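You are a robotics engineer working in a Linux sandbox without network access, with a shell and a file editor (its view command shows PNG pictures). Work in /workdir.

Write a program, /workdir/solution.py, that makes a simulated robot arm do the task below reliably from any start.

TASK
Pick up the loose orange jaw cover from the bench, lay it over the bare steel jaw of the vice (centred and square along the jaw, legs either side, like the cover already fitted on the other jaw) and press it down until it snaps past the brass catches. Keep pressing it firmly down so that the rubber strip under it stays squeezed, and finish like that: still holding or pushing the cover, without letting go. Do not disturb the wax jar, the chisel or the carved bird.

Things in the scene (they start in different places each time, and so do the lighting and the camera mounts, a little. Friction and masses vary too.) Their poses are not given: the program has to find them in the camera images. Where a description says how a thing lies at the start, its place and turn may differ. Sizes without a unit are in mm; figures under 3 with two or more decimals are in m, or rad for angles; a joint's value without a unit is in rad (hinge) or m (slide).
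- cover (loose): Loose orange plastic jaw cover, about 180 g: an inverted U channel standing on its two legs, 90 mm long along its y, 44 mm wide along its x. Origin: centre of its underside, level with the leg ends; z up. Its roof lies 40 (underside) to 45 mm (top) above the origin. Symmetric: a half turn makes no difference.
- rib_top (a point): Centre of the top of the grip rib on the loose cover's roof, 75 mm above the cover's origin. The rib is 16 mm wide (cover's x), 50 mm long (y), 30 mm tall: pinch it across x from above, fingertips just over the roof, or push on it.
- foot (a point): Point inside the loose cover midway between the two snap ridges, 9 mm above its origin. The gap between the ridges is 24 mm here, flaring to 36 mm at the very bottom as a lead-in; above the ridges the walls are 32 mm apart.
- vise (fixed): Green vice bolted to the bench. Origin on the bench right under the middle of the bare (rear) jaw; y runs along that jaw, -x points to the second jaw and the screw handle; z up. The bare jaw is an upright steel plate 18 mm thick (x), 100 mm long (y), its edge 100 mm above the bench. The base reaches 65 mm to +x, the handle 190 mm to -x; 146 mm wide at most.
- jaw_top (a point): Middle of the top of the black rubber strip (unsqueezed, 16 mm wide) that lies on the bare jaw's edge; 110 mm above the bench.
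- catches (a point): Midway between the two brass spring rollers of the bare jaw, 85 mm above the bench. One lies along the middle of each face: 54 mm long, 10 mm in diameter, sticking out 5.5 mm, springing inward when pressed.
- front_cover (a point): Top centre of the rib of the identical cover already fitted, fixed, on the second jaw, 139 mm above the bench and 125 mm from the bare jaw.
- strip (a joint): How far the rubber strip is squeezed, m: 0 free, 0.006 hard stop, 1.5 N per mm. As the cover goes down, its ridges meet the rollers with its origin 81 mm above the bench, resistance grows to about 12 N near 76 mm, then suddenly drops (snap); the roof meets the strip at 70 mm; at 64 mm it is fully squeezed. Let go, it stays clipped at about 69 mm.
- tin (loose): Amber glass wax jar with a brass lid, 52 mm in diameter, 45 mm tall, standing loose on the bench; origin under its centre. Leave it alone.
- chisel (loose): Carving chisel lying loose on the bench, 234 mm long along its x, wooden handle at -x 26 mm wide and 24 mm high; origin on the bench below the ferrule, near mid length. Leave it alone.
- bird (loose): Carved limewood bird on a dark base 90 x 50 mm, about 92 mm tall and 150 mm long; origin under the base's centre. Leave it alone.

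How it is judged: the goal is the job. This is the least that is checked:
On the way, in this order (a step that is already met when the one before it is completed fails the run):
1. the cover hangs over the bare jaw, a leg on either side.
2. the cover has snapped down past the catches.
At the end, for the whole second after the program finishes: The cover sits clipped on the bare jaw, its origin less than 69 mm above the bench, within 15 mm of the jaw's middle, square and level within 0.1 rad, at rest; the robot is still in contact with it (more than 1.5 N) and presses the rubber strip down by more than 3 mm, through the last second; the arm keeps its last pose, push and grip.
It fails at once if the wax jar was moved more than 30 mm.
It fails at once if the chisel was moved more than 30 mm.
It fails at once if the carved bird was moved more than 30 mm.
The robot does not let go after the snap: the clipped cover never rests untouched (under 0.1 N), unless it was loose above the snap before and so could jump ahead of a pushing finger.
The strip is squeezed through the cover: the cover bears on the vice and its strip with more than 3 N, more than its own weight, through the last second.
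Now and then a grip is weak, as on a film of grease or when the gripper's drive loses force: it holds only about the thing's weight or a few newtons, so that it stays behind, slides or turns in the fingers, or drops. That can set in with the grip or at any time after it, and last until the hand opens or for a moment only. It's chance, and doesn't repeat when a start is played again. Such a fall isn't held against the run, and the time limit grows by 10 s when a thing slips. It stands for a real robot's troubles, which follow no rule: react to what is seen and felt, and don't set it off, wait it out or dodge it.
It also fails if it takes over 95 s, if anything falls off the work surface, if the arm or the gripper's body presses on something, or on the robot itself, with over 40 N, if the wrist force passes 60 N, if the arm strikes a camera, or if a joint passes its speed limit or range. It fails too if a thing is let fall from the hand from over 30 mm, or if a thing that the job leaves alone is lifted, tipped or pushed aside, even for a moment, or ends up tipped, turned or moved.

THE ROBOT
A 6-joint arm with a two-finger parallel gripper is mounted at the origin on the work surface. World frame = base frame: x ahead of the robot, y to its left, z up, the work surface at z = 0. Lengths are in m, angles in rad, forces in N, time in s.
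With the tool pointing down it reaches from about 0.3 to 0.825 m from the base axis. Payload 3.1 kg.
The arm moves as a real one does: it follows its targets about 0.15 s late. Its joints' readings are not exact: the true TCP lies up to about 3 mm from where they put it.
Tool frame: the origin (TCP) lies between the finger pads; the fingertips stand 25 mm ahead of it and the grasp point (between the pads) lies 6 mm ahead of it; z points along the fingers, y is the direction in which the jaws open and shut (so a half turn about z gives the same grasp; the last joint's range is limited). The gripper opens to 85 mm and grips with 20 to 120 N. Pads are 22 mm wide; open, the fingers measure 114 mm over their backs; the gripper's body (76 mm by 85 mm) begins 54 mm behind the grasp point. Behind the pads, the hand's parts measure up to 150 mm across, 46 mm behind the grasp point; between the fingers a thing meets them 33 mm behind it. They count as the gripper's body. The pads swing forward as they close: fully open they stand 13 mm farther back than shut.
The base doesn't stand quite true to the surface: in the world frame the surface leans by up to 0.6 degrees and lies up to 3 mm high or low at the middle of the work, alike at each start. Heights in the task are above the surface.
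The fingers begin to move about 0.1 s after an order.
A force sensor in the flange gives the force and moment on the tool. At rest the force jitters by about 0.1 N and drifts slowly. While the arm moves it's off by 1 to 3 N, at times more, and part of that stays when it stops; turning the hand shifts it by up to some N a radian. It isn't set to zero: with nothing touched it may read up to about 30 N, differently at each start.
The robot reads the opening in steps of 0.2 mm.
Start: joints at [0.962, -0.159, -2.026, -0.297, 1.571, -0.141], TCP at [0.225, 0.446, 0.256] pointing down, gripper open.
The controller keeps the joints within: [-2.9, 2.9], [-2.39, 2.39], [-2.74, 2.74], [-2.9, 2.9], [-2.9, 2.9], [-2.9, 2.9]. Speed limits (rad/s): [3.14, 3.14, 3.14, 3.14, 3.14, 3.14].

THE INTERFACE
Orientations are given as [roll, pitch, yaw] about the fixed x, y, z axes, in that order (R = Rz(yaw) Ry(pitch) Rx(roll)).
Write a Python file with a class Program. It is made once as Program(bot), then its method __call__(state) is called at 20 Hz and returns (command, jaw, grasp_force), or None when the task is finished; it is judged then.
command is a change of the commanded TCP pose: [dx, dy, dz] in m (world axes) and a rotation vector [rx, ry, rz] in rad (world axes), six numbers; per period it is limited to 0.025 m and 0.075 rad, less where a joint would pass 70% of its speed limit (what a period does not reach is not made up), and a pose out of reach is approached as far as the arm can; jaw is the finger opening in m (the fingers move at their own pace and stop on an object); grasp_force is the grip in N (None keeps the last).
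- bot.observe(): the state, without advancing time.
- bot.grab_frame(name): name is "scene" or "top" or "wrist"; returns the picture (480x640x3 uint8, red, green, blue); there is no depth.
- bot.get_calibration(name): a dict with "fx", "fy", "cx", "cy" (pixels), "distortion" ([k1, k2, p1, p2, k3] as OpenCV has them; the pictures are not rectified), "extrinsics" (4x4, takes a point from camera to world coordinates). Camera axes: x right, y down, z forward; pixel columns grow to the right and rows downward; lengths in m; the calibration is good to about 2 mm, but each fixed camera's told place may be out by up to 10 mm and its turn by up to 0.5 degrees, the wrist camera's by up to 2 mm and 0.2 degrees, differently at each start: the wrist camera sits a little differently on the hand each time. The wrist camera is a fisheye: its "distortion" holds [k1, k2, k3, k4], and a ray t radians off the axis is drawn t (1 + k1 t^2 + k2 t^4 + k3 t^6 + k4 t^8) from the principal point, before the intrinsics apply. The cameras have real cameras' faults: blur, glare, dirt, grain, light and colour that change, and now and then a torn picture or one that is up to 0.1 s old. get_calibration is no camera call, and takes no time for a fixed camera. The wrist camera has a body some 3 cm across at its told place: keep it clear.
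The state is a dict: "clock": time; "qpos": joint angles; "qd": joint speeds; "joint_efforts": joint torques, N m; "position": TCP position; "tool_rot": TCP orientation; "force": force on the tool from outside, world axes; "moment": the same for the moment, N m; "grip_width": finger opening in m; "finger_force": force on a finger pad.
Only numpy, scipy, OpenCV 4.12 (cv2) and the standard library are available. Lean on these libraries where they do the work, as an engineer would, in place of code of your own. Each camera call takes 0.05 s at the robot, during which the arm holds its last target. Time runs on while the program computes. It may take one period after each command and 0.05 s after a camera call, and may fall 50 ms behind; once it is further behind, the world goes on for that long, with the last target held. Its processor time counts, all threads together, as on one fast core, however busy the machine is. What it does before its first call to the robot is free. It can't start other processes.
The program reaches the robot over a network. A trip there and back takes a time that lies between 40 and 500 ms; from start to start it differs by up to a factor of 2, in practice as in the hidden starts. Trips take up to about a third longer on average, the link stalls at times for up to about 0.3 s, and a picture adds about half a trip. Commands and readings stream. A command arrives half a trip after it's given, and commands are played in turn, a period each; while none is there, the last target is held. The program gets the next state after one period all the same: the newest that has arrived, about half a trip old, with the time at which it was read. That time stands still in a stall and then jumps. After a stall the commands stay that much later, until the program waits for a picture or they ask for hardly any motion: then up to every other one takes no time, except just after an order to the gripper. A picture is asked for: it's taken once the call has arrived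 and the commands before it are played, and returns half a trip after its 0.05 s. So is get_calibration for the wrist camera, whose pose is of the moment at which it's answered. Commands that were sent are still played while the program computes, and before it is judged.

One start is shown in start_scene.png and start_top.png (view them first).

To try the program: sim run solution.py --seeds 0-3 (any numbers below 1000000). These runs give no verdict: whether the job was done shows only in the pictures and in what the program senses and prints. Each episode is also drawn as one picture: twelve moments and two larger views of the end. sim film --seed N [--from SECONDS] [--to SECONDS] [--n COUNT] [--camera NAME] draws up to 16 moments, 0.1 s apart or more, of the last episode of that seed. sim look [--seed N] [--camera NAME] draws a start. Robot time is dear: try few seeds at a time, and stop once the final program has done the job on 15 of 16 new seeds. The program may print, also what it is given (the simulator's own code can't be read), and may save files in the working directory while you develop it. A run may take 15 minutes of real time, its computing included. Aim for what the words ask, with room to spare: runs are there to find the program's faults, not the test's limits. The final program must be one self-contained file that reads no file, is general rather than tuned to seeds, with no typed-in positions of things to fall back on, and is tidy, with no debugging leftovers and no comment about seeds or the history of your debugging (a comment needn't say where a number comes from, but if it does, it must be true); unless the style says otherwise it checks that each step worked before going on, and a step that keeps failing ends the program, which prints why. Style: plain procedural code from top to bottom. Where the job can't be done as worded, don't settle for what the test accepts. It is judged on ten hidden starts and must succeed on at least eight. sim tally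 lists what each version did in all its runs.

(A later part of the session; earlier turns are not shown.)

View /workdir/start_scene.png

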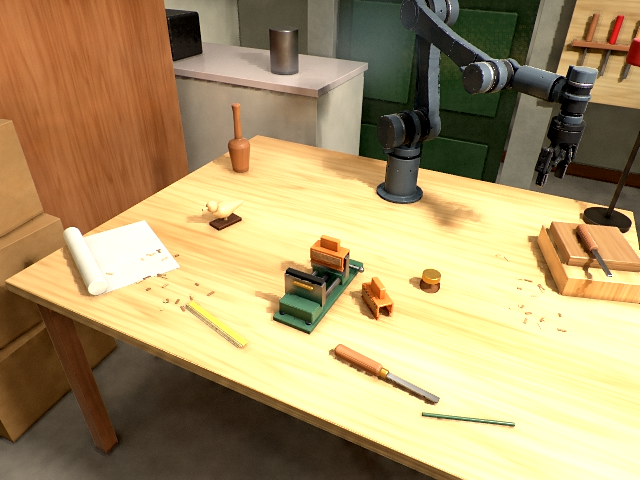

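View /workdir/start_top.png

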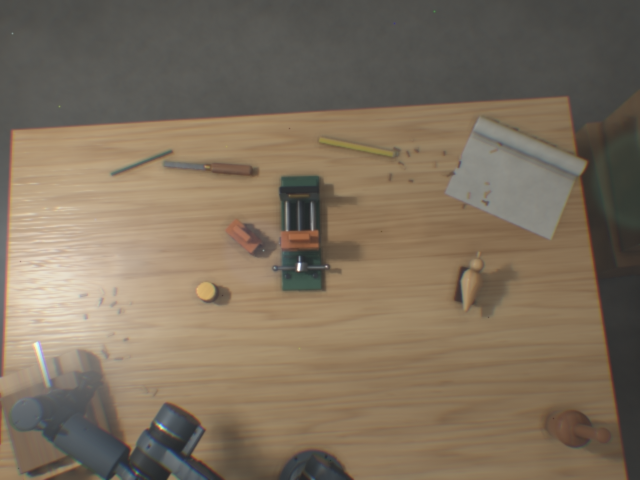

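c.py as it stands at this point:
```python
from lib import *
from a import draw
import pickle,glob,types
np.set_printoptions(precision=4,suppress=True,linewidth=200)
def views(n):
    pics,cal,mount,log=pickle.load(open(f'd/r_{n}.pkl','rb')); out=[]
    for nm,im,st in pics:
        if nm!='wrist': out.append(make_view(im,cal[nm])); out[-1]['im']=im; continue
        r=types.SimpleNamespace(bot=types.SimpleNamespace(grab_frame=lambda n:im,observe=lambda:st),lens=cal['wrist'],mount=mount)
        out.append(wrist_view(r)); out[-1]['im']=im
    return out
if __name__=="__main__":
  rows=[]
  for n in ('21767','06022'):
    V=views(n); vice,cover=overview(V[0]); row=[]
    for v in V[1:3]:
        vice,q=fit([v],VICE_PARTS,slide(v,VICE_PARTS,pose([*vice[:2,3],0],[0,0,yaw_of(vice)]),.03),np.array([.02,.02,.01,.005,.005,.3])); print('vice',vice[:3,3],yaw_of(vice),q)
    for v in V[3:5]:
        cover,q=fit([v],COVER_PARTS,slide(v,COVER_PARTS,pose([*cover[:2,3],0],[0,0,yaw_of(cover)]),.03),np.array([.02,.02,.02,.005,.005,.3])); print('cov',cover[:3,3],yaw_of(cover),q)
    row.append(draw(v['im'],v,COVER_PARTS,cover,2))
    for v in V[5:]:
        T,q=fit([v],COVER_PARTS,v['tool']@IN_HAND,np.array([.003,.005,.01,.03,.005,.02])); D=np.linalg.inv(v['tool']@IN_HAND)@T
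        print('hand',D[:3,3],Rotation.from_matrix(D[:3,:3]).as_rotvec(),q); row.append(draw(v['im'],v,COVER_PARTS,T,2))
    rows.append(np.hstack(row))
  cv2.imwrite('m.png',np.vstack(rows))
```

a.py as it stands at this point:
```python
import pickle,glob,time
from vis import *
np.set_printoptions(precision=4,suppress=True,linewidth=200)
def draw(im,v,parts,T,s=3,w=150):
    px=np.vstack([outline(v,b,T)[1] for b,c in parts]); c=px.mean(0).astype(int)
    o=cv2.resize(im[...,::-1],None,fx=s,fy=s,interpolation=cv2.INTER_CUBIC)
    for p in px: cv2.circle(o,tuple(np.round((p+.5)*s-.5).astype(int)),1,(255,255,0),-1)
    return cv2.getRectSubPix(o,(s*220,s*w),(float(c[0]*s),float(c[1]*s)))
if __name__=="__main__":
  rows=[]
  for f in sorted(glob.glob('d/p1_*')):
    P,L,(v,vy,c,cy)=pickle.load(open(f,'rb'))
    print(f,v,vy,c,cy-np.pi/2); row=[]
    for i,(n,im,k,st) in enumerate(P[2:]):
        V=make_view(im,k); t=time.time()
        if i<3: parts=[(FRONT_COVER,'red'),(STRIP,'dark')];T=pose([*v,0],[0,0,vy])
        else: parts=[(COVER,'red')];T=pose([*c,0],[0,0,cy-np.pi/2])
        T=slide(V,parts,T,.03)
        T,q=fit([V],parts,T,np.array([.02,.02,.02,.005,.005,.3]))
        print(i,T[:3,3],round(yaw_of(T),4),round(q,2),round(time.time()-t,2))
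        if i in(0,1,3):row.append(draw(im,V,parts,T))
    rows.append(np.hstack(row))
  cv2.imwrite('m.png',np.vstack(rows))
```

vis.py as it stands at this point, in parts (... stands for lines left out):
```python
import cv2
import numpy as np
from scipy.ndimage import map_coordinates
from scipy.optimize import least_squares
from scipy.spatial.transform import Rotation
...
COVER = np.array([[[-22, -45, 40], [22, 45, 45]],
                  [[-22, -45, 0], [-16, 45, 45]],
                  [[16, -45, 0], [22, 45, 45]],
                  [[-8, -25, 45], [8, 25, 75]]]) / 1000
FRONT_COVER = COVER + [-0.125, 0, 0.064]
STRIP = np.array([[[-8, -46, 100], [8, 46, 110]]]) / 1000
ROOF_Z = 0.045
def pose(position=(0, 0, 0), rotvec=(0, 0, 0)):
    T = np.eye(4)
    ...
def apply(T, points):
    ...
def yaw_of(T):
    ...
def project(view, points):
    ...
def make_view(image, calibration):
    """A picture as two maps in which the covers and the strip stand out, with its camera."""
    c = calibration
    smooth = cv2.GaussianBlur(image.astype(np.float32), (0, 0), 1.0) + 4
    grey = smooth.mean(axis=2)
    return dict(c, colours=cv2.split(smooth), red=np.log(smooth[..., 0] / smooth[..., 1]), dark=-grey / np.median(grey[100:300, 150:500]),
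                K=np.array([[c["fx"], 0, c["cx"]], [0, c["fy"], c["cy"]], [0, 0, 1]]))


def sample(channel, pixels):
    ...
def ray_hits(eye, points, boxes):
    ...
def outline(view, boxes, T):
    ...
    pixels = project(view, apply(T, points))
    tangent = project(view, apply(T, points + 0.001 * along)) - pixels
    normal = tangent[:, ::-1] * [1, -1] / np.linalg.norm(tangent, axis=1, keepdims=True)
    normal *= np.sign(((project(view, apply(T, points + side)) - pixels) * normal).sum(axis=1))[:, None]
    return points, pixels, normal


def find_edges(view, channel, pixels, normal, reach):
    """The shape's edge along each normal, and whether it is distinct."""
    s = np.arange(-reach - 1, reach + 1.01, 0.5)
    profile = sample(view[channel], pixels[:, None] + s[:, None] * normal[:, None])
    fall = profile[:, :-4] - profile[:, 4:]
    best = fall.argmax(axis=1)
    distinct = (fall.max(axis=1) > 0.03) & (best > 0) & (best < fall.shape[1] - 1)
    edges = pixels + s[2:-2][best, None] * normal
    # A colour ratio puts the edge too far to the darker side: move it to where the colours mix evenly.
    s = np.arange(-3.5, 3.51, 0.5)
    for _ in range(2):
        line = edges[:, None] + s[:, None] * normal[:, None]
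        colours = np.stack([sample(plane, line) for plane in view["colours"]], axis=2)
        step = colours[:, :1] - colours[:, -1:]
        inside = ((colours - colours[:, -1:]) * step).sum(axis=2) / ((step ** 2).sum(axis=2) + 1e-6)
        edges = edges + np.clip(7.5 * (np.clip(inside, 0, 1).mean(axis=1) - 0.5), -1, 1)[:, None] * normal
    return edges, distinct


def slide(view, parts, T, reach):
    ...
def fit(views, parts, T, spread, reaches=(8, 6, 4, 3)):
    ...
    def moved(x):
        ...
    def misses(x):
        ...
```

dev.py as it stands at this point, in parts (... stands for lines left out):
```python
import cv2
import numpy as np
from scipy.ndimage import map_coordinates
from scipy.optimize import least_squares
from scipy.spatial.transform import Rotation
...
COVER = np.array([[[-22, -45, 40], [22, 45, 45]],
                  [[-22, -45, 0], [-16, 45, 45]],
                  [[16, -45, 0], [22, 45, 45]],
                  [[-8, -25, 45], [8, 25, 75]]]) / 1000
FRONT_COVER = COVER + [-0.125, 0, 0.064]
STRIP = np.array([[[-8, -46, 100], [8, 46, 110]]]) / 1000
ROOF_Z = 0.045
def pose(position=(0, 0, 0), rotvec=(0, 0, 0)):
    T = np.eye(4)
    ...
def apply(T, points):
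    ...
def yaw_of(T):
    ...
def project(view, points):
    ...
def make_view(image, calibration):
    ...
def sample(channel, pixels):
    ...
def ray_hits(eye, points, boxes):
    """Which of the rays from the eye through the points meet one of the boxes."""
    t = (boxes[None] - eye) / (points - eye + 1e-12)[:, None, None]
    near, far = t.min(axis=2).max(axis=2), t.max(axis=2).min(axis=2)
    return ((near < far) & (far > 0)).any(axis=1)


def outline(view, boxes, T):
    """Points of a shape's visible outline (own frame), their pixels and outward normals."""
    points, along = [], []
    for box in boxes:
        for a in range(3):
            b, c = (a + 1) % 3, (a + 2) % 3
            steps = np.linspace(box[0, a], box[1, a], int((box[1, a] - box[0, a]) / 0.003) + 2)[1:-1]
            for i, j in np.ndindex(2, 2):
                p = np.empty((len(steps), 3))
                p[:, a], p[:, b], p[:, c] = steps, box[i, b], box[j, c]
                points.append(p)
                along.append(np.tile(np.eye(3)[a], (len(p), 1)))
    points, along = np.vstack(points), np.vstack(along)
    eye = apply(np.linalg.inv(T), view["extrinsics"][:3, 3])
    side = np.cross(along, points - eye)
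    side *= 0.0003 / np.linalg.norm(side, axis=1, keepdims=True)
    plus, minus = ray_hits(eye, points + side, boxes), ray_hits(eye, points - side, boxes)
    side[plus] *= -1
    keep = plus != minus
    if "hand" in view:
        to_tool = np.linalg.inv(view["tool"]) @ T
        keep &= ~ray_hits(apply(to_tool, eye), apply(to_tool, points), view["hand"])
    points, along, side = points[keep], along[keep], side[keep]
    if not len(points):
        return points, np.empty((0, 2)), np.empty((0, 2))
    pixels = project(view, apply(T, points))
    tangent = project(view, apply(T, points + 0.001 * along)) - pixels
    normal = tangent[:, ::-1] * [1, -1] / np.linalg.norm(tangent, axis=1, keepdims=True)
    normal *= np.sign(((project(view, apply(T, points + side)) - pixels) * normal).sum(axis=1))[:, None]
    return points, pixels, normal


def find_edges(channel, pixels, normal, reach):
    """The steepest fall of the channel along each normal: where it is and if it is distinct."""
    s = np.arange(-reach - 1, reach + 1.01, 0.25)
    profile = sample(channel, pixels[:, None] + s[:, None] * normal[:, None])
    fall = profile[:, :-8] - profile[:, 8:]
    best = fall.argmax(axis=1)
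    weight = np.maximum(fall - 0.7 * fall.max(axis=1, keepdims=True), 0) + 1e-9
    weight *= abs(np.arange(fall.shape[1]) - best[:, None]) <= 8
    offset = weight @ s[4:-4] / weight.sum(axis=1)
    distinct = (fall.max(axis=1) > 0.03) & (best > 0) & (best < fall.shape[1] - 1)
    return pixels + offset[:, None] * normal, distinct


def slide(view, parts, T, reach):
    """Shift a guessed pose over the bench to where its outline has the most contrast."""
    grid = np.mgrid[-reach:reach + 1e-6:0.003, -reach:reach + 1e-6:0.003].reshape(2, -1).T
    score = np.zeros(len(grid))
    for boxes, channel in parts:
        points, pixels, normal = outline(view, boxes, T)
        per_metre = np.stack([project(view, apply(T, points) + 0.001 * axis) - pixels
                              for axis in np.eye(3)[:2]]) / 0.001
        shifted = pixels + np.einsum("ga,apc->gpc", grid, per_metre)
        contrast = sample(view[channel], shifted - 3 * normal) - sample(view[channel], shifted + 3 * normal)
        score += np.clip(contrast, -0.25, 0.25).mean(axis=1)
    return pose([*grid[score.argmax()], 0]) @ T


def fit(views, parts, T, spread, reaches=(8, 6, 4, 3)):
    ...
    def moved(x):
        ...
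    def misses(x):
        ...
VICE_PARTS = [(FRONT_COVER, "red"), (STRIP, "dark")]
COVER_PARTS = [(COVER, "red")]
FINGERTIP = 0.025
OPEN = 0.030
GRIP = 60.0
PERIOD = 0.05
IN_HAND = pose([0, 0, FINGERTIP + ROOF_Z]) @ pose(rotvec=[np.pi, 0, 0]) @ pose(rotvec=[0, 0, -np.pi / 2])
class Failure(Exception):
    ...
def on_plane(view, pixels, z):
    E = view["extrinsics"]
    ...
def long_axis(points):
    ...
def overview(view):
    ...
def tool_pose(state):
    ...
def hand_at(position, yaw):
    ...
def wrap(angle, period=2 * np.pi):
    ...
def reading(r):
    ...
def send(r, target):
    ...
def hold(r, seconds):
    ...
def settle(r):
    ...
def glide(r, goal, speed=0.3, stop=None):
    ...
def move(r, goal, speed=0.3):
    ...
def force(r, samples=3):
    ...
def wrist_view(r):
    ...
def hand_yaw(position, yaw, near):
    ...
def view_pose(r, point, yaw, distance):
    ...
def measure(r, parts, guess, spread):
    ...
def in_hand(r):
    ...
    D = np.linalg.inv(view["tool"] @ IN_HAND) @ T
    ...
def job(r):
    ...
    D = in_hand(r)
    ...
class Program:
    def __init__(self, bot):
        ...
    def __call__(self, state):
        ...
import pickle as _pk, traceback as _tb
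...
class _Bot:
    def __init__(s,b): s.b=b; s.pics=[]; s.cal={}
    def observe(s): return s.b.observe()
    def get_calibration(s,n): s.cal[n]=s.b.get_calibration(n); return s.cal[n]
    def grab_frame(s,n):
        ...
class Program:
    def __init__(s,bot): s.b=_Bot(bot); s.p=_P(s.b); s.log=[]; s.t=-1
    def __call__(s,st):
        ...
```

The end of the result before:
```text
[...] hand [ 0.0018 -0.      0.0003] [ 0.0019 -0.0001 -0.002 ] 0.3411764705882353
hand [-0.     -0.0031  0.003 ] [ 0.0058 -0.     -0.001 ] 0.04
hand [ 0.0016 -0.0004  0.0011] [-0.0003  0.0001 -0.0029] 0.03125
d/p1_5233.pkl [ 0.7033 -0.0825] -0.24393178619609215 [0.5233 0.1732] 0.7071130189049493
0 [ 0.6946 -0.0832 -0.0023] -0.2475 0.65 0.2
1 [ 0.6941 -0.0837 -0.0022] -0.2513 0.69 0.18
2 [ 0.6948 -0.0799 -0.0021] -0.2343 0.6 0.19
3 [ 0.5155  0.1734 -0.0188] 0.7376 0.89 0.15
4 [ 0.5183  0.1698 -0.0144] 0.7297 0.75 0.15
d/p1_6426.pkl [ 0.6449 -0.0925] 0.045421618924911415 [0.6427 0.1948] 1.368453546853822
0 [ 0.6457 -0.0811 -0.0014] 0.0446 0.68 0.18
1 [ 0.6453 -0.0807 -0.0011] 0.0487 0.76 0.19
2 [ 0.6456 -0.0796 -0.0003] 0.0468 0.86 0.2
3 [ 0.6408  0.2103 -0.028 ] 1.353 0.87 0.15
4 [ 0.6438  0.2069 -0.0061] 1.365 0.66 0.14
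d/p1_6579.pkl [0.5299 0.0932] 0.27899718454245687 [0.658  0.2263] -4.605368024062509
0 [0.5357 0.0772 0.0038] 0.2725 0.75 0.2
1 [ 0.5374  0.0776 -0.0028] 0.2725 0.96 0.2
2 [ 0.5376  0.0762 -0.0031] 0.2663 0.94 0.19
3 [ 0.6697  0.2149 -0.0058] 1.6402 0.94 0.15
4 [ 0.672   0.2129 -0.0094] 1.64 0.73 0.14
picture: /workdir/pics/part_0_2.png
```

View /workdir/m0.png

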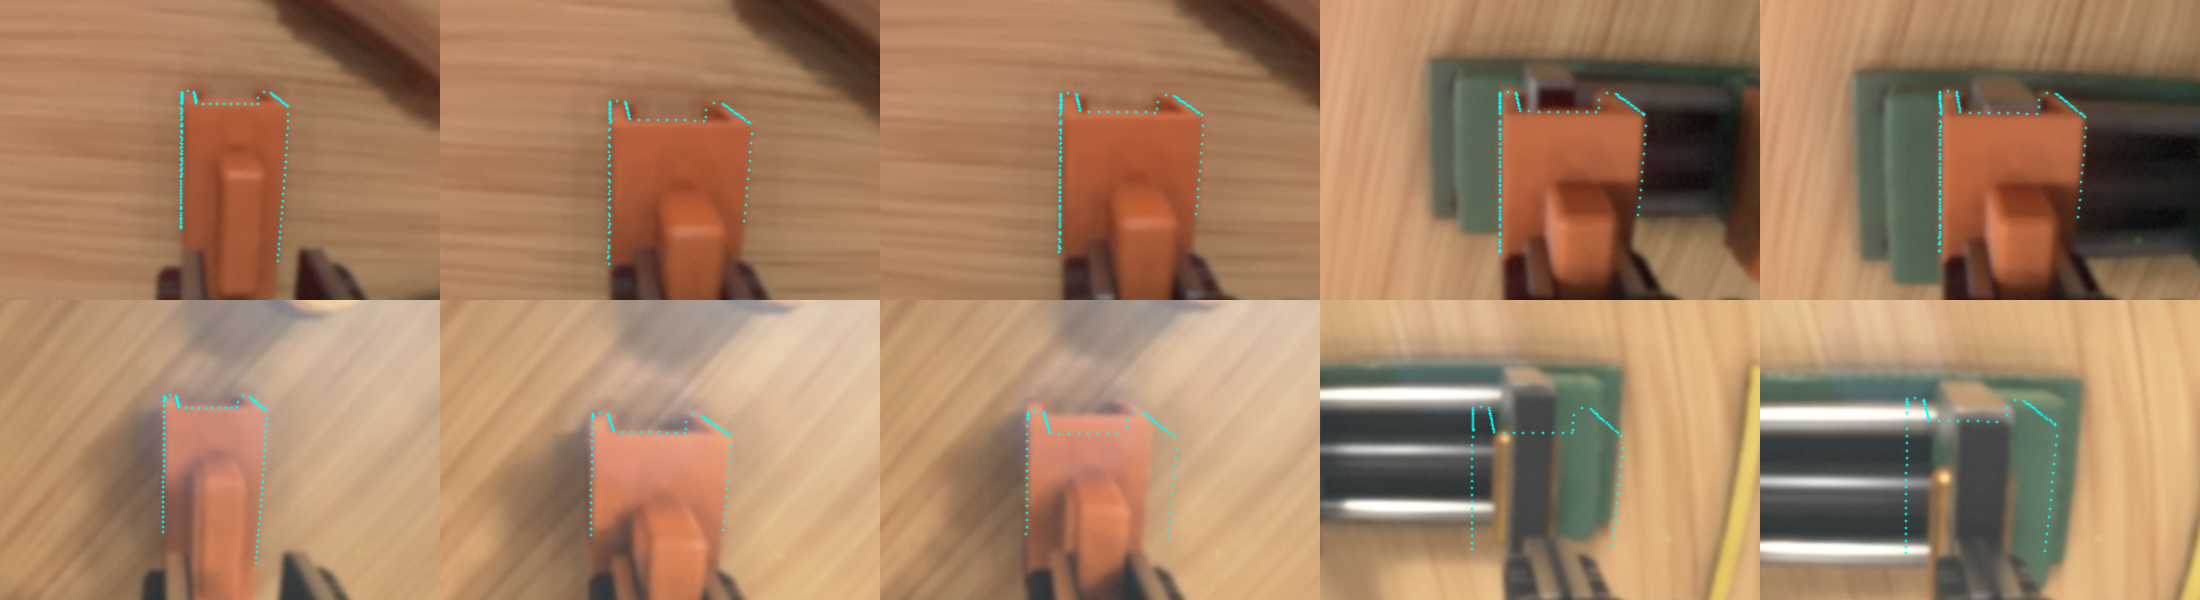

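```bash
cd /workdir; python3 - <<'E'
s=open('vis.py').read()
a=s.index("def find_edges"); b=s.index("def slide")
s=s[:a]+'''def find_edges(channel, pixels, normal, reach):
    """The steepest fall of the channel along each normal: where it is and if it is distinct."""
    s = np.arange(-reach - 1, reach + 1.01, 0.25)
    profile = sample(channel, pixels[:, None] + s[:, None] * normal[:, None])
    fall = profile[:, :-8] - profile[:, 8:]
    best = fall.argmax(axis=1)
    weight = np.maximum(fall - 0.7 * fall.max(axis=1, keepdims=True), 0) + 1e-9
    weight *= abs(np.arange(fall.shape[1]) - best[:, None]) <= 8
    offset = weight @ s[4:-4] / weight.sum(axis=1)
    distinct = (fall.max(axis=1) > 0.03) & (best > 0) & (best < fall.shape[1] - 1)
    return pixels + offset[:, None] * normal, distinct


'''+s[b:s.index("def fit")]+'''def fit(view, parts, T, spread):
    """Fit a pose to the outlines in a view; also give the share of the outline that agrees.

    spread says how far the guess T may be out: three shifts and three turns, in its own frame.
    Blur makes a shape look a little fatter or leaner, so each part gets a margin of its own.
    """
    x = np.zeros(6 + len(parts))

    def moved(x):
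        return T @ pose(x[:3] * spread[:3], x[3:6] * spread[3:])

    def misses(x):
        M = moved(x)
        return np.concatenate([((project(view, apply(M, points)) - edges) * normal).sum(axis=1) - x[6 + k]
                               for k, points, edges, normal in matches])

    for reach in (9, 6, 4, 3):
        matches, total = [], 0
        for k, (boxes, channel) in enumerate(parts):
            points, pixels, normal = outline(view, boxes, moved(x))
            edges, ok = find_edges(view[channel], pixels, normal, reach)
            if ok.sum() < 10:
                return T, 0.0
            total += len(points)
            matches.append((k, points[ok], edges[ok], normal[ok]))
        x = least_squares(lambda x: np.r_[np.arcsinh(2 * misses(x)) / 2, 2 * x], x, max_nfev=8).x
    return moved(x), (abs(misses(x)) < 1.5).sum() / total
'''
s=s.replace("colours=cv2.split(smooth), ","")
open('vis.py','w').write(s)
E
sed -i 's/fit(\[\(.\)\],/fit(\1,/' a.py c.py; cat vis.py ctl.py > lib.py; python3 c.py; python3 a.py
```

```text
vice [0.5398 0.0774 0.0002] 0.2675236803949065 0.9629629629629629
vice [ 0.5398  0.0774 -0.0005] 0.26890530679545777 0.9953488372093023
cov [0.67   0.2155 0.0019] 1.6391560142460024 0.9893617021276596
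cov [ 0.6651  0.2127 -0.0237] 1.6311900834887874 0.9921259842519685
hand [-0.0003  0.0007 -0.0061] [-0.0148 -0.001   0.0044] 0.8421052631578947
hand [-0.0004  0.0008 -0.0059] [-0.01   -0.0011  0.0024] 0.8410596026490066
hand [-0.0006  0.0019 -0.0009] [-0.0065 -0.0015 -0.005 ] 0.7651006711409396
hand [-0.0013  0.0039  0.0012] [ 0.0141 -0.0014 -0.0042] 0.8657718120805369
vice [ 0.6947 -0.0834  0.0007] -0.2504266735654572 0.9539170506912442
vice [ 0.6947 -0.0832  0.0001] -0.24759748575510665 0.9722222222222222
cov [0.5147 0.1732 0.0037] 0.7296663071955 0.978494623655914
cov [ 0.5196  0.1704 -0.0227] 0.7242309048684517 0.9534883720930233
hand [ 0.0016  0.0002 -0.0083] [-0.      0.0001 -0.011 ] 0.8255813953488372
hand [0.0011 0.0005 0.0001] [ 0.0017 -0.0002  0.0031] 0.37777777777777777
hand [ 0.0056 -0.0029  0.0038] [ 0.0045 -0.0002 -0.0015] 0.17045454545454544
hand [0. 0. 0.] [ 0.  0. -0.] 0.0
d/p1_5233.pkl [ 0.7033 -0.0825] -0.24393178619609215 [0.5233 0.1732] 0.7071130189049493
0 [ 0.6939 -0.0824  0.0012] -0.244 0.8 0.21
1 [ 0.6942 -0.0828  0.0002] -0.2488 0.84 0.19
2 [ 0.6948 -0.0791  0.0006] -0.2385 0.7 0.21
3 [0.5139 0.1721 0.0039] 0.7387 0.95 0.13
4 [ 0.5164  0.1705 -0.0057] 0.7313 0.8 0.15
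d/p1_6426.pkl [ 0.6449 -0.0925] 0.045421618924911415 [0.6427 0.1948] 1.368453546853822
0 [ 0.6446 -0.0809  0.0023] 0.0472 0.92 0.2
1 [ 0.6454 -0.0802  0.0008] 0.0487 0.97 0.2
2 [ 0.6456 -0.0787  0.0013] 0.0439 0.91 0.2
3 [0.6396 0.2052 0.0088] 1.3646 0.85 0.16
4 [ 0.6431  0.2072 -0.0032] 1.3767 0.79 0.15
d/p1_6579.pkl [0.5299 0.0932] 0.27899718454245687 [0.658  0.2263] -4.605368024062509
0 [0.5356 0.078  0.0051] 0.266 0.89 0.21
1 [ 0.5375  0.0785 -0.0009] 0.2697 0.91 0.21
2 [ 0.5377  0.0774 -0.0018] 0.2675 0.89 0.2
3 [0.6673 0.2155 0.005 ] 1.64 0.87 0.15
4 [ 0.6758  0.2114 -0.0174] 1.6413 0.71 0.15
```

```bash
cd /workdir; cat > solution.py <<'E'
"""Clip the loose jaw cover onto the bare jaw of the vice and keep it pressed down.

The top camera finds the vice and the cover roughly, the wrist camera measures them by fitting
their outlines, and the force sensor guides every contact. The steps are generators that yield
one command a period; job() at the bottom runs them in order. Lengths are in m.
"""
from collections import deque
from types import SimpleNamespace

import cv2
import numpy as np
from scipy.ndimage import map_coordinates
from scipy.optimize import least_squares
from scipy.spatial.transform import Rotation

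cv2.setNumThreads(1)

# Shapes are lists of boxes (low corner, high corner) in the thing's own frame.
COVER = np.array([[[-22, -45, 40], [22, 45, 45]],
                  [[-22, -45, 0], [-16, 45, 45]],
                  [[16, -45, 0], [22, 45, 45]],
                  [[-20, -45, 6], [-13, 45, 12]],
                  [[13, -45, 6], [20, 45, 12]],
                  [[-8, -25, 45], [8, 25, 75]]]) / 1000
FRONT_COVER = COVER + [-0.125, 0, 0.064]
STRIP = np.array([[[-8, -46, 100], [8, 46, 110]]]) / 1000
# What is fitted to a picture: shapes, each with the channel in which it stands out.
COVER_PARTS = [(COVER, "red")]
VICE_PARTS = [(FRONT_COVER, "red"), (STRIP, "dark")]

# Heights of the cover's origin above the bench.
CARRIED = 0.150       # clear of everything on the bench
ON_ROLLERS = 0.080
PAST_SNAP = 0.071
SEATED = 0.064

REACH = 0.068         # TCP above the cover's origin when the fingertips touch the roof
OPEN = 0.030          # clears the rib and leaves the fingertips over the roof
GRIP = 60.0           # N
PRESS = (12.0, 24.0)  # N, band for the final push; the strip is fully squeezed at 9 N
PERIOD = 0.05
TRIES = 4


class Failure(Exception):
    """A step did not work; the text says why."""


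# ---------------------------------------------------------------- geometry

def pose(position=(0, 0, 0), rotvec=(0, 0, 0)):
    T = np.eye(4)
    T[:3, :3] = Rotation.from_rotvec(rotvec).as_matrix()
    T[:3, 3] = position
    return T


def upright(position, yaw):
    return pose(position, [0, 0, yaw])


def apply(T, points):
    return np.asarray(points) @ T[:3, :3].T + T[:3, 3]


def yaw_of(T):
    return np.arctan2(T[1, 0], T[0, 0])


def wrap(angle, period=2 * np.pi):
    return (angle + period / 2) % period - period / 2


def long_axis(points):
    return np.linalg.eigh(np.cov(points.T))[1][:, 1]


def tool_pose(state):
    return pose(state["position"], Rotation.from_euler("xyz", state["tool_rot"]).as_rotvec())


# The cover's pose in the tool frame when it is held by the middle of its rib.
IN_HAND = pose([0, 0, REACH], [np.pi, 0, 0]) @ upright([0, 0, 0], -np.pi / 2)


# ---------------------------------------------------------------- vision

def make_view(image, calibration):
    """A picture as two channels, in which the covers and the strip stand out, with its camera."""
    c = calibration
    smooth = cv2.GaussianBlur(image.astype(np.float32), (0, 0), 1.0) + 4
    grey = smooth.mean(axis=2)
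    red = np.log(smooth[..., 0] / smooth[..., 1])
    middle = np.s_[120:340, 120:520]
    return dict(c, red=red - np.median(red[middle]), dark=-grey / np.median(grey[middle]),
                lens=cv2.fisheye if len(c["distortion"]) == 4 else cv2,
                K=np.array([[c["fx"], 0, c["cx"]], [0, c["fy"], c["cy"]], [0, 0, 1]]))


def project(view, points):
    """Pixels of world points."""
    p = apply(np.linalg.inv(view["extrinsics"]), points).reshape(-1, 1, 3)
    return view["lens"].projectPoints(p, np.zeros(3), np.zeros(3), view["K"], view["distortion"])[0][:, 0]


def on_plane(view, pixels, z):
    """World x and y at which the rays of pixels reach the height z."""
    E = view["extrinsics"]
    rays = view["lens"].undistortPoints(pixels.reshape(-1, 1, 2).astype(float), view["K"], view["distortion"])
    rays = np.c_[rays[:, 0], np.ones(len(rays))] @ E[:3, :3].T
    return (E[:3, 3] + rays * ((z - E[2, 3]) / rays[:, 2:]))[:, :2]


def pixels_of(mask):
    return np.argwhere(mask)[:, ::-1].copy()


def sample(channel, pixels):
    return map_coordinates(channel, [pixels[..., 1], pixels[..., 0]], order=1, mode="nearest")


def ray_hits(eye, points, boxes):
    """Which of the rays from the eye through the points meet one of the boxes."""
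    t = (boxes[None] - eye) / (points - eye + 1e-12)[:, None, None]
    near, far = t.min(axis=2).max(axis=2), t.max(axis=2).min(axis=2)
    return ((near < far) & (far > 0)).any(axis=1)


def edge_points(boxes):
    """Points about 3 mm apart on all edges of the boxes, and the edge's direction at each."""
    points, along = [], []
    for box in boxes:
        for a in range(3):
            b, c = (a + 1) % 3, (a + 2) % 3
            steps = np.linspace(box[0, a], box[1, a], int((box[1, a] - box[0, a]) / 0.003) + 2)[1:-1]
            for i, j in np.ndindex(2, 2):
                p = np.empty((len(steps), 3))
                p[:, a], p[:, b], p[:, c] = steps, box[i, b], box[j, c]
                points.append(p)
                along.append(np.tile(np.eye(3)[a], (len(p), 1)))
    return np.vstack(points), np.vstack(along)


def outline(view, boxes, T):
    """Points of a shape's visible outline (own frame), their pixels and outward normals."""
    points, along = edge_points(boxes)
    eye = apply(np.linalg.inv(T), view["extrinsics"][:3, 3])
    side = np.cross(along, points - eye)
    side *= 0.0003 / np.linalg.norm(side, axis=1, keepdims=True)
    plus, minus = ray_hits(eye, points + side, boxes), ray_hits(eye, points - side, boxes)
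    side[plus] *= -1
    to_tool = np.linalg.inv(view["tool"]) @ T
    keep = (plus != minus) & ~ray_hits(apply(to_tool, eye), apply(to_tool, points), view["hand"])
    if not keep.any():
        raise Failure("the hand hides what it should look at")
    points, along, side = points[keep], along[keep], side[keep]
    pixels = project(view, apply(T, points))
    tangent = project(view, apply(T, points + 0.001 * along)) - pixels
    normal = tangent[:, ::-1] * [1, -1] / np.linalg.norm(tangent, axis=1, keepdims=True)
    outward = project(view, apply(T, points + side)) - pixels
    return points, pixels, normal * np.sign((outward * normal).sum(axis=1))[:, None]


def find_edges(channel, pixels, normal, reach):
    """The steepest fall of the channel along each normal: where it is and if it is distinct."""
    s = np.arange(-reach - 1, reach + 1.01, 0.25)
    profile = sample(channel, pixels[:, None] + s[:, None] * normal[:, None])
    fall = profile[:, :-8] - profile[:, 8:]
    best = fall.argmax(axis=1)
    weight = np.maximum(fall - 0.7 * fall.max(axis=1, keepdims=True), 0) + 1e-9
    weight *= abs(np.arange(fall.shape[1]) - best[:, None]) <= 8
    offset = weight @ s[4:-4] / weight.sum(axis=1)
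    distinct = (fall.max(axis=1) > 0.03) & (best > 0) & (best < fall.shape[1] - 1)
    return pixels + offset[:, None] * normal, distinct


def slide(view, parts, T, reach=0.036):
    """Shift a guessed pose over the bench to where its outline has the most contrast."""
    grid = np.mgrid[-reach:reach + 1e-6:0.003, -reach:reach + 1e-6:0.003].reshape(2, -1).T
    score = np.zeros(len(grid))
    for boxes, channel in parts:
        points, pixels, normal = outline(view, boxes, T)
        per_metre = np.stack([project(view, apply(T, points) + 0.001 * axis) - pixels
                              for axis in np.eye(3)[:2]]) / 0.001
        shifted = pixels + np.einsum("ga,apc->gpc", grid, per_metre)
        contrast = sample(view[channel], shifted - 3 * normal) - sample(view[channel], shifted + 3 * normal)
        score += np.clip(contrast, -0.25, 0.25).mean(axis=1)
    return pose([*grid[score.argmax()], 0]) @ T


def fit(view, parts, T, spread):
    """Fit a pose to the outlines in a view; also give the share of the outline that agrees.

    spread says how far the guess T may be out: three shifts and three turns, in its own frame.
    Blur makes a shape look a little fatter or leaner, so each part gets a margin of its own.
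    """
    def moved(x):
        return T @ pose(x[:3] * spread[:3], x[3:6] * spread[3:])

    def misses(x):
        M = moved(x)
        return np.concatenate([((project(view, apply(M, points)) - edges) * normal).sum(axis=1) - x[6 + k]
                               for k, (points, edges, normal) in enumerate(matches)])

    x = np.zeros(6 + len(parts))
    for reach in (9, 6, 4, 3):
        matches, total = [], 0
        for boxes, channel in parts:
            points, pixels, normal = outline(view, boxes, moved(x))
            edges, ok = find_edges(view[channel], pixels, normal, reach)
            if ok.sum() < 10:
                return T, 0.0
            total += len(points)
            matches.append((points[ok], edges[ok], normal[ok]))
        x = least_squares(lambda x: np.r_[np.arcsinh(2 * misses(x)) / 2, 2 * x], x, max_nfev=8).x
    return moved(x), (abs(misses(x)) < 1.5).sum() / total


def orange_blobs(view, allowed=True):
    """Pixels of the orange patches that have about a cover's size, the reddest first."""
    mask = ((view["red"] > 0.15) & allowed).astype(np.uint8)
    mask = cv2.morphologyEx(mask, cv2.MORPH_OPEN, np.ones((3, 3)))
    _, labels, stats, _ = cv2.connectedComponentsWithStats(mask)
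    blobs = []
    for i in np.flatnonzero(stats[1:, cv2.CC_STAT_AREA] > 200) + 1:
        pixels = pixels_of(labels == i)
        centre, sides, _ = cv2.minAreaRect(on_plane(view, pixels, 0.045).astype(np.float32))
        if min(sides) > 0.03 and max(sides) < 0.15 and 0.25 < np.hypot(*centre) < 0.9:
            blobs.append((np.percentile(view["red"][labels == i], 70), pixels))
    return [pixels for _, pixels in sorted(blobs, key=lambda blob: -blob[0])]


def cover_from_blob(view, pixels, z):
    """Rough pose of a cover that shows as these pixels and stands at the height z."""
    points = on_plane(view, pixels, z + 0.04)
    axis = long_axis(points)
    return upright([*points.mean(axis=0), z], np.arctan2(-axis[0], axis[1]))


def find_vice_and_cover(view):
    """Rough poses from the top camera, or None. The fitted cover is the one with green about it."""
    blobs = orange_blobs(view)[:2]
    green = cv2.morphologyEx((view["red"] < -0.26).astype(np.uint8), cv2.MORPH_OPEN, np.ones((5, 5)))
    if len(blobs) < 2 or not green.any():
        return None
    green = on_plane(view, pixels_of(green), 0.02)
    centres = [on_plane(view, blob, 0.105).mean(axis=0) for blob in blobs]
    k = np.argmax([(np.linalg.norm(green - centre, axis=1) < 0.06).sum() for centre in centres])
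    green = green[np.linalg.norm(green - centres[k], axis=1) < 0.22] - centres[k]
    if len(green) < 200:
        return None
    axis = long_axis(green)
    axis *= np.sign((green @ axis).max() + (green @ axis).min())
    vice = upright([*(centres[k] + 0.125 * axis), 0], np.arctan2(axis[1], axis[0]))
    return vice, cover_from_blob(view, blobs[1 - k], 0)


# ---------------------------------------------------------------- motion
# r is the robot's record. r.target is the commanded hand pose [x, y, z, roll, pitch, yaw],
# its angles not wrapped, so that a turn never leads through the last joint's limit.

def hand_at(position, yaw):
    return np.array([*position, np.pi, 0, yaw])


def raised(hand, z):
    return np.r_[hand[:2], z, hand[3:]]


def hand_yaw(T, near):
    """The hand's yaw for pinching across T's x: within the last joint's range, nearest to near."""
    neutral = np.arctan2(T[1, 3], T[0, 3]) - 0.12
    turns = wrap(yaw_of(T) + np.pi / 2 - neutral, np.pi) + np.pi * np.array([-1, 0, 1])
    return min(neutral + turns[abs(turns) < 2.5], key=lambda yaw: abs(yaw - near))


def send(r, target):
    turn = Rotation.from_euler("xyz", target[3:]) * Rotation.from_euler("xyz", r.target[3:]).inv()
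    command = np.r_[target[:3] - r.target[:3], turn.as_rotvec()]
    r.target = target
    yield command, r.jaw, GRIP


def hold(r, seconds):
    for _ in range(int(np.ceil(seconds / PERIOD))):
        yield from send(r, r.target)


def settle(r):
    """Wait until the commands have been played and the arm has come to rest."""
    yield from hold(r, r.lag)
    for _ in range(50):
        recent = [s for s in r.history if s["clock"] > r.state["clock"] - 0.25]
        if (recent[-1]["clock"] - recent[0]["clock"] > 0.12
                and np.ptp([s["position"] for s in recent], axis=0).max() < 0.0004
                and abs(r.state["qd"]).max() < 0.02):
            return
        yield from send(r, r.target)


def glide(r, goal, speed=0.35, stop=None):
    """Send a smooth straight move; break it off and return False as soon as stop(r) holds."""
    start = r.target
    way = goal - start
    distance = max(np.linalg.norm(way[:3]), 0.22 * np.linalg.norm(way[3:]))
    steps = int(max(np.pi / 2 * distance / speed, 2.5 * np.sqrt(distance)) / PERIOD) + 1
    for phase in np.linspace(0, np.pi, steps + 1)[1:]:
        if stop and stop(r):
            return False
        yield from send(r, start + way * (1 - np.cos(phase)) / 2)
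    return True


def move(r, goal, speed=0.35):
    yield from glide(r, goal, speed)
    yield from settle(r)


def force(r, samples=3):
    return np.mean([s["force"] for s in list(r.history)[-samples:]], axis=0)


def feel_down(r, lowest, speed):
    """Go down until the hand meets something; return the TCP's height there, or None."""
    zero = force(r, 5)
    while (force(r, 2) - zero)[2] < 3:
        if r.target[2] < lowest:
            return None
        yield from send(r, raised(r.target, r.target[2] - speed * PERIOD))
    return r.state["position"][2]


def lost(r):
    return r.state["grip_width"] < 0.011


def weak(r):
    return lost(r) or r.state["finger_force"] < GRIP / 2


# ---------------------------------------------------------------- looking

def wrist_view(r):
    """A wrist picture, with the boxes that the fingers and the palm hide. The arm must be at rest."""
    image = r.bot.grab_frame("wrist")
    state = r.bot.observe()
    tool, half = tool_pose(state), state["grip_width"] / 2
    hand = np.array([[[-0.014, half - 0.002, -0.03], [0.014, half + 0.014, 0.027]],
                     [[-0.014, -half - 0.014, -0.03], [0.014, -half + 0.002, 0.027]],
                     [[-0.022, -0.07, -0.06], [0.022, 0.07, -0.012]]])
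    return make_view(image, dict(r.camera, extrinsics=tool @ r.mount, tool=tool, hand=hand))


def above(r, T, camera_z, yaw):
    """The hand pose that puts the wrist camera over T's origin."""
    camera = Rotation.from_euler("xyz", [np.pi, 0, yaw]).apply(r.mount[:3, 3])
    return hand_at(np.r_[T[:2, 3], camera_z] - camera, yaw)


def measure(r, parts, guess, height_spread):
    """The pose of an upright thing below the wrist camera, or None if its outline does not fit."""
    for _ in range(2):
        view = wrist_view(r)
        T, agreement = fit(view, parts, slide(view, parts, guess), [0.02, 0.02, height_spread, 0.004, 0.004, 0.3])
        if agreement > 0.65:
            return T
        yield from hold(r, 0.2)
    return None


def measure_in_hand(view, slide_spread):
    """How far the held cover lies from IN_HAND, in its own axes, and how well that fits."""
    expected = view["tool"] @ IN_HAND
    T, agreement = fit(view, COVER_PARTS, expected, [0.003, 0.005, slide_spread, 0.01, 0.002, 0.02])
    return apply(np.linalg.inv(expected), T[:3, 3]), agreement


# ---------------------------------------------------------------- steps

def start(r):
    """Find the vice and the cover roughly, and learn the wrist camera's mount and the link's delay."""
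    calibration = r.bot.get_calibration("top")
    for _ in range(TRIES):
        found = find_vice_and_cover(make_view(r.bot.grab_frame("top"), calibration))
        if found:
            break
    else:
        raise Failure("the top camera does not show the vice and the loose cover")
    asked = r.bot.observe()["clock"]
    r.camera = r.bot.get_calibration("wrist")
    state = r.bot.observe()
    r.lag = np.clip(state["clock"] - asked, 0.1, 0.7) + 0.2
    r.mount = np.linalg.inv(tool_pose(state)) @ r.camera["extrinsics"]
    roll, pitch, yaw = state["tool_rot"]
    r.target = np.r_[state["position"], roll % (2 * np.pi), pitch, yaw]
    return found


def survey_vice(r, guess, yaw):
    """Measure the vice with the hand turned as it will be for fitting the cover."""
    for camera_z in (0.31, 0.34):
        yield from move(r, above(r, guess, camera_z, yaw))
        # The pose read at the start was not quite the commanded one; after a move it is.
        r.target = np.r_[r.state["position"], r.target[3:] + wrap(r.state["tool_rot"] - r.target[3:])]
        vice = yield from measure(r, VICE_PARTS, guess, 0.003)
        if vice is not None:
            return upright(vice[:3, 3], yaw_of(vice))
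    raise Failure("the wrist camera does not show the vice clearly")


def survey_cover(r, guess, yaw):
    """Measure the standing cover from straight above; None if it is not there."""
    yield from move(r, above(r, guess, 0.30 + 0.4 * guess[2, 3], hand_yaw(guess, yaw)))
    return (yield from measure(r, COVER_PARTS, guess, 0.0005))


def search_cover(r, vice, near):
    """Look for a cover that has left the hand near a point; return its rough pose."""
    for spot in (upright(near, 0), vice):
        yield from move(r, above(r, spot, 0.40, r.target[5]))
        view = wrist_view(r)
        fitted = np.zeros(view["red"].shape, np.uint8)
        corners = project(view, apply(vice, edge_points(FRONT_COVER)[0]))
        cv2.fillConvexPoly(fitted, cv2.convexHull(corners.astype(np.int32)), 1)
        blobs = orange_blobs(view, (cv2.dilate(fitted, np.ones((7, 7))) == 0) & (view["dark"] < -0.3))
        if blobs:
            hanging = cover_from_blob(view, blobs[0], vice[2, 3] + ON_ROLLERS)
            x, y, _ = apply(np.linalg.inv(vice), hanging[:3, 3])
            if abs(x) < 0.012 and abs(y) < 0.05:
                return vice @ pose([0, y, ON_ROLLERS])
            return cover_from_blob(view, blobs[0], vice[2, 3])
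    raise Failure("the cover fell and is nowhere to be seen")


def grasp(r, cover):
    """Set the fingertips on the roof and pinch the rib. Return the force read with a free hand."""
    hand = hand_at(cover[:3, 3] + [0, 0, REACH], hand_yaw(cover, r.target[5]))
    yield from glide(r, raised(hand, r.target[2]))
    yield from glide(r, raised(hand, hand[2] + 0.042))
    yield from move(r, raised(hand, hand[2] + 0.007), 0.08)
    zero = force(r, 5)
    roof = yield from feel_down(r, hand[2] - 0.02, 0.003)
    if roof is None:
        raise Failure("the fingertips did not meet the cover's roof")
    yield from send(r, raised(hand, roof + 0.002))
    r.jaw = 0.0
    yield from hold(r, r.lag + 0.6)
    if weak(r) or r.state["grip_width"] > 0.019:
        raise Failure("the grip on the rib is not firm")
    return zero


def set_down(r, z):
    """Stand a slipping cover back where it was taken from, with the TCP at the height z."""
    if (yield from glide(r, raised(r.target, min(r.target[2], z + 0.03)), 0.2, lost)):
        yield from settle(r)
        if not lost(r):
            yield from feel_down(r, z, 0.005)


def lift(r):
    """Lift the cover, checking that it comes along. Return its offset in the hand."""
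    z = r.target[2]
    view = wrist_view(r)
    offset, _ = measure_in_hand(view, 0.0002)
    before, fit_before = measure_in_hand(view, 0.005)
    yield from move(r, raised(r.target, z + 0.02), 0.05)
    after, fit_after = measure_in_hand(wrist_view(r), 0.005)
    held = fit_after > 0.7 * fit_before and after[2] > before[2] - 0.006 and not weak(r)
    if not (held and (yield from glide(r, raised(r.target, CARRIED + REACH), 0.2, weak))):
        yield from set_down(r, z)
        raise Failure("the cover slipped while it was lifted")
    return offset


def carry(r, vice, yaw, offset):
    """Bring the cover over the bare jaw. Return the force read with it hanging free."""
    shift = Rotation.from_euler("z", yaw - np.pi / 2).apply(offset)
    if (yield from glide(r, hand_at([*(vice[:2, 3] - shift[:2]), CARRIED + REACH], yaw), 0.22, lost)):
        yield from settle(r)
    if lost(r):
        raise Failure("the cover fell while it was carried")
    return force(r, 5)


def give_way(r, felt, down):
    """One period of going down at a speed, yielding a little to a sideways force."""
    sideways = np.sign(felt[:2]) * np.clip(abs(felt[:2]) - 2.5, 0, 10)
    yield from send(r, r.target + PERIOD * np.r_[0.00012 * sideways, -down, 0, 0, 0])


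def press(r, vice, zero):
    """Lower the cover over the jaw and through the snap until the strip is squeezed.

    The fingertips are on the roof, so the cover is never higher than the hand puts it. It is
    lower if it has slid in the fingers; then the snap is known by the drop in force alone.
    """
    base = vice[2, 3] + REACH
    peak, snapped = 0.0, False
    while True:
        felt = force(r, 2) - zero
        height, commanded = r.state["position"][2] - base, r.target[2] - base
        peak = max(peak, felt[2])
        snapped = snapped or height < PAST_SNAP or (peak > 6 and felt[2] < min(peak - 7, 0))
        if snapped and felt[2] > PRESS[0] - 1 and (height < PAST_SNAP or peak_passed):
            return
        peak_passed = snapped
        if lost(r):
            raise Failure("the cover left the fingers over the jaw")
        if felt[2] > 30 or np.hypot(*felt[:2]) > 30:
            raise Failure("the cover jams on the jaw")
        if commanded < SEATED - 0.015:
            raise Failure("the cover meets no resistance on the jaw")
        if snapped and felt[2] > 5 or commanded < SEATED + 0.003 or felt[2] > 16:
            speed = 0.0015
        elif commanded < ON_ROLLERS + 0.008 or peak > 4:
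            speed = 0.005
        else:
            speed = 0.016 if commanded < 0.122 else 0.04
        yield from give_way(r, felt, speed)


def keep_pressing(r, zero):
    """Bring the push into the PRESS band and see that it stays there with the hand still."""
    steady = 0.0
    for _ in range(int(12 / PERIOD)):
        felt = force(r, 4) - zero
        if PRESS[0] < felt[2] < PRESS[1] and np.hypot(*felt[:2]) < 8:
            steady += PERIOD
            if steady > r.lag + 1.0:
                return
            yield from send(r, r.target)
        else:
            steady = 0.0
            yield from give_way(r, felt, np.clip(0.00015 * (np.mean(PRESS) - felt[2]), -0.001, 0.001))
    if felt[2] < PRESS[0] - 3:
        raise Failure("the push on the cover does not hold")


def check_seat(r, vice):
    """See with the wrist camera that the cover sits centred and square on the jaw."""
    seat = vice @ pose([0, 0, SEATED])
    T, agreement = fit(wrist_view(r), COVER_PARTS, seat, [0.004, 0.01, 0.001, 0.01, 0.005, 0.03])
    error = np.linalg.inv(seat) @ T
    turn = Rotation.from_matrix(error[:3, :3]).magnitude()
    if agreement < 0.4 or abs(error[1, 3]) > 0.012 or turn > 0.08:
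        raise Failure("the cover is pressed down but does not look centred and square")
    return error[1, 3], turn


def back_off(r):
    """Open the fingers and rise, unless the cover is still held: then rise with it."""
    r.jaw = OPEN
    yield from hold(r, r.lag + 0.3)
    yield from glide(r, raised(r.target, CARRIED + REACH))


def job(r):
    vice, cover = start(r)
    pick_yaw = hand_yaw(cover, r.target[5])
    vice = yield from survey_vice(r, vice, hand_yaw(vice, pick_yaw))
    place_yaw = hand_yaw(vice, r.target[5])
    cover[2, 3] = vice[2, 3]

    for attempt in range(TRIES):
        try:
            if attempt:
                place = r.state["position"]
                yield from back_off(r)
                cover = yield from search_cover(r, vice, place)
            cover = yield from survey_cover(r, cover, place_yaw)
            if cover is None:
                raise Failure("the cover is not seen standing on its legs")
            zero = yield from grasp(r, cover)
            if np.linalg.norm(cover[:2, 3] - vice[:2, 3]) > 0.008:
                offset = yield from lift(r)
                zero = yield from carry(r, vice, place_yaw, offset)
            yield from press(r, vice, zero)
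            break
        except Failure as why:
            print(f"{r.state['clock']:.1f} s, try {attempt + 1}: {why}")
    else:
        raise Failure(f"the cover is not on the jaw after {TRIES} tries")

    yield from keep_pressing(r, zero)
    along, turn = check_seat(r, vice)
    push = force(r, 5) - zero
    print(f"Cover clipped {1000 * (r.state['position'][2] - REACH - vice[2, 3]):.1f} mm above the bench, "
          f"{1000 * along:.1f} mm and {turn:.3f} rad off the jaw's middle, "
          f"pressed with {push[2]:.1f} N ({np.hypot(*push[:2]):.1f} N sideways).")


class Program:
    def __init__(self, bot):
        self.robot = SimpleNamespace(bot=bot, jaw=OPEN, history=deque(maxlen=20))
        self.steps = job(self.robot)

    def __call__(self, state):
        self.robot.state = state
        self.robot.history.append(state)
        try:
            return next(self.steps, None)
        except Failure as why:
            print("Stopped:", why)
            return None
E
python3 - <<'E'
s=open('/workdir/solution.py').read()
s=s.replace(" and (height < PAST_SNAP or peak_passed):",":").replace("        peak_passed = snapped\n","")
s=s.replace('"""Open the fingers and rise, unless the cover is still held: then rise with it."""','"""Open the fingers and rise clear of everything."""')
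open('/workdir/solution.py','w').write(s)
E
cat >> wrap.py <<'E'
_fit=fit
def fit(v,p,T,s):
    M,q=_fit(v,p,T,s); D=np.linalg.inv(T)@M
    print(' fit',len(p),M[:3,3],'d',D[:3,3],Rotation.from_matrix(D[:3,:3]).as_rotvec(),'q %.2f'%q); return M,q
E
cat > off.py <<'E'
from solution import *
import pickle,glob
k=pickle.load(open('d/p0.pkl','rb'))[1]['top'][1]
for f in [f'pics/look_{i}.png' for i in range(1,7)]+['start_top.png']+sorted(glob.glob('pics/look_1?.png'))+sorted(glob.glob('pics/look_[2-9]?.png')):
    v=make_view(cv2.imread(f)[...,::-1],k); a,b=find_vice_and_cover(v)
    print(f,a[:2,3].round(3),round(yaw_of(a),2),b[:2,3].round(3),apply(np.linalg.inv(a),b[:3,3]).round(3)[:2],[(len(p),round(float(np.percentile(v['red'][p[:,1],p[:,0]],70)),2)) for p in orange_blobs(v)])
E
python3 off.py; cat solution.py wrap.py > dev.py; sim run dev.py --seeds 2-5
```

```text
pics/look_1.png [0.53  0.092] 0.27 [0.658 0.226] [0.158 0.095] [(646, 0.31), (724, 0.31), (575, 0.2)]
pics/look_2.png [ 0.689 -0.058] -0.2 [0.498 0.189] [-0.235  0.205] [(709, 0.33), (673, 0.31), (488, 0.19)]
pics/look_3.png [ 0.653 -0.098] -0.02 [0.671 0.19 ] [0.012 0.289] [(702, 0.34), (685, 0.34)]
pics/look_4.png [ 0.672 -0.002] -0.35 [0.685 0.239] [-0.071  0.231] [(692, 0.37), (673, 0.36)]
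pics/look_5.png [ 0.574 -0.081] -0.08 [0.5   0.189] [-0.096  0.262] [(766, 0.4), (712, 0.38), (270, 0.17)]
pics/look_6.png [ 0.6   -0.095] -0.13 [0.54  0.379] [-0.119  0.463] [(719, 0.32), (697, 0.28), (429, 0.24), (237, 0.21)]
start_top.png [0.708 0.005] -0.01 [0.614 0.158] [-0.095  0.151] [(634, 0.26), (404, 0.22)]
seed 2: ran (40.44 s, 0.28 s of it while the program computed)
  peaks (forces smoothed over 0.04 s; joint_speed as a share of its limit): {'wrist_N': 17.19, 'joint_speed': 0.25}
  printed:
     fit 2 [ 0.6951 -0.0835  0.0007] d [ 0.0013 -0.0008  0.0007] [-0.0006  0.0011 -0.0049] q 0.94
     fit 1 [0.5149 0.173  0.0007] d [ 0.0004 -0.0005  0.    ] [ 0.0001 -0.      0.0258] q 0.97
     fit 1 [0.5155 0.173  0.0002] d [-0.0002  0.0009 -0.    ] [-0.001  -0.0003  0.0006] q 0.88
     fit 1 [ 0.5175  0.1724 -0.006 ] d [ 0.0009 -0.0008 -0.0063] [ 0.0007 -0.0001 -0.0047] q 0.93
     fit 1 [0.516  0.1733 0.0151] d [ 0.001  -0.0006 -0.0064] [ 0.0018 -0.0001 -0.0075] q 0.90
     fit 1 [ 0.6949 -0.0827  0.0645] d [-0.0004  0.0007 -0.0002] [-0.0011 -0.0004 -0.0154] q 0.92
    Cover clipped 64.7 mm above the bench, 0.7 mm and 0.015 rad off the jaw's middle, pressed with 17.4 N (7.5 N sideways).
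    log 06022
seed 3: ran (38.18 s, 0.28 s of it while the program computed)
  peaks (forces smoothed over 0.04 s; joint_speed as a share of its limit): {'wrist_N': 14.0, 'joint_speed': 0.35}
  printed:
     fit 2 [ 0.6447 -0.0832  0.0008] d [-0.0004 -0.0001  0.0008] [-0.      0.001  -0.0031] q 0.97
     fit 1 [0.6432 0.2046 0.0009] d [0.0006 0.0024 0.    ] [-0.      0.0001 -0.0124] q 1.00
     fit 1 [0.6447 0.2048 0.0003] d [-0.0002 -0.0004 -0.    ] [-0.0002 -0.0001 -0.0086] q 0.48
     fit 1 [ 0.6433  0.2047 -0.0041] d [ 0.0002 -0.0018 -0.0044] [ 0.0007 -0.     -0.0117] q 0.60
     fit 1 [0.6416 0.2049 0.0165] d [ 0.0005 -0.0014 -0.0051] [ 0.0004 -0.0001 -0.0083] q 0.67
     fit 1 [ 0.6454 -0.0846  0.0648] d [ 0.0007 -0.0014 -0.    ] [ 0.0003  0.0017 -0.0018] q 0.85
    Cover clipped 64.5 mm above the bench, -1.4 mm and 0.003 rad off the jaw's middle, pressed with 14.4 N (6.0 N sideways).
    log 72058
seed 4: ran (36.95 s, 0.35 s of it while the program computed)
  peaks (forces smoothed over 0.04 s; joint_speed as a share of its limit): {'wrist_N': 22.87, 'joint_speed': 0.25}
  printed:
     fit 2 [ 0.6798  0.0095 -0.0007] d [ 0.0008 -0.0001 -0.0007] [-0.0003 -0.0002 -0.0073] q 0.97
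     fit 1 [ 0.6668  0.2535 -0.0007] d [-0.0005 -0.0019  0.    ] [0.0001 0.     0.042 ] q 0.97
     fit 1 [0.6688 0.2533 0.0002] d [ 0.0006 -0.0016 -0.    ] [ 0.0004 -0.0001  0.0039] q 0.22
     fit 1 [ 0.6675  0.2528 -0.0041] d [-0.0005 -0.0025 -0.0043] [-0.0018 -0.     -0.0035] q 0.41
     fit 1 [0.6662 0.2527 0.0156] d [ 0.0002 -0.0026 -0.0058] [-0.0012 -0.0001 -0.0033] q 0.62
     fit 1 [0.6797 0.0134 0.063 ] d [-0.0011  0.0038 -0.0003] [-0.0009 -0.0006 -0.0252] q 0.88
    Cover clipped 65.6 mm above the bench, 3.8 mm and 0.025 rad off the jaw's middle, pressed with 23.1 N (6.5 N sideways).
    log 80998
seed 5: ran (40.65 s, 0.3 s of it while the program computed)
  peaks (forces smoothed over 0.04 s; joint_speed as a share of its limit): {'wrist_N': 22.54, 'joint_speed': 0.53}
  printed:
     fit 2 [ 0.5749 -0.0957 -0.0022] d [-0.0015  0.001  -0.0022] [-0.0002 -0.0007  0.0054] q 0.95
     fit 1 [ 0.5138  0.1732 -0.0022] d [-0.0007 -0.0009 -0.    ] [-0.0001 -0.     -0.0202] q 0.94
     fit 1 [0.5155 0.1729 0.0002] d [ 0.0009  0.0001 -0.    ] [-0.0024 -0.0002  0.0011] q 0.71
     fit 1 [ 0.5142  0.1716 -0.0067] d [ 0.0018 -0.0015 -0.0069] [-0.0023 -0.0001  0.0015] q 0.91
     fit 1 [0.5129 0.1714 0.014 ] d [ 0.0018 -0.0015 -0.0074] [-0.0029 -0.0001  0.0002] q 0.97
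     fit 1 [ 0.5748 -0.0948  0.0617] d [-0.0002  0.0008 -0.0002] [-0.0016 -0.0002 -0.0135] q 0.84
    Cover clipped 67.3 mm above the bench, 0.8 mm and 0.014 rad off the jaw's middle, pressed with 23.1 N (5.3 N sideways).
    log 33473
seed 2 drawn, picture: /workdir/pics/film_10_2.png
seed 3 drawn, picture: /workdir/pics/film_10_3.png
seed 4 drawn, picture: /workdir/pics/film_10_4.png
seed 5 drawn, picture: /workdir/pics/film_10_5.png
4 run
```

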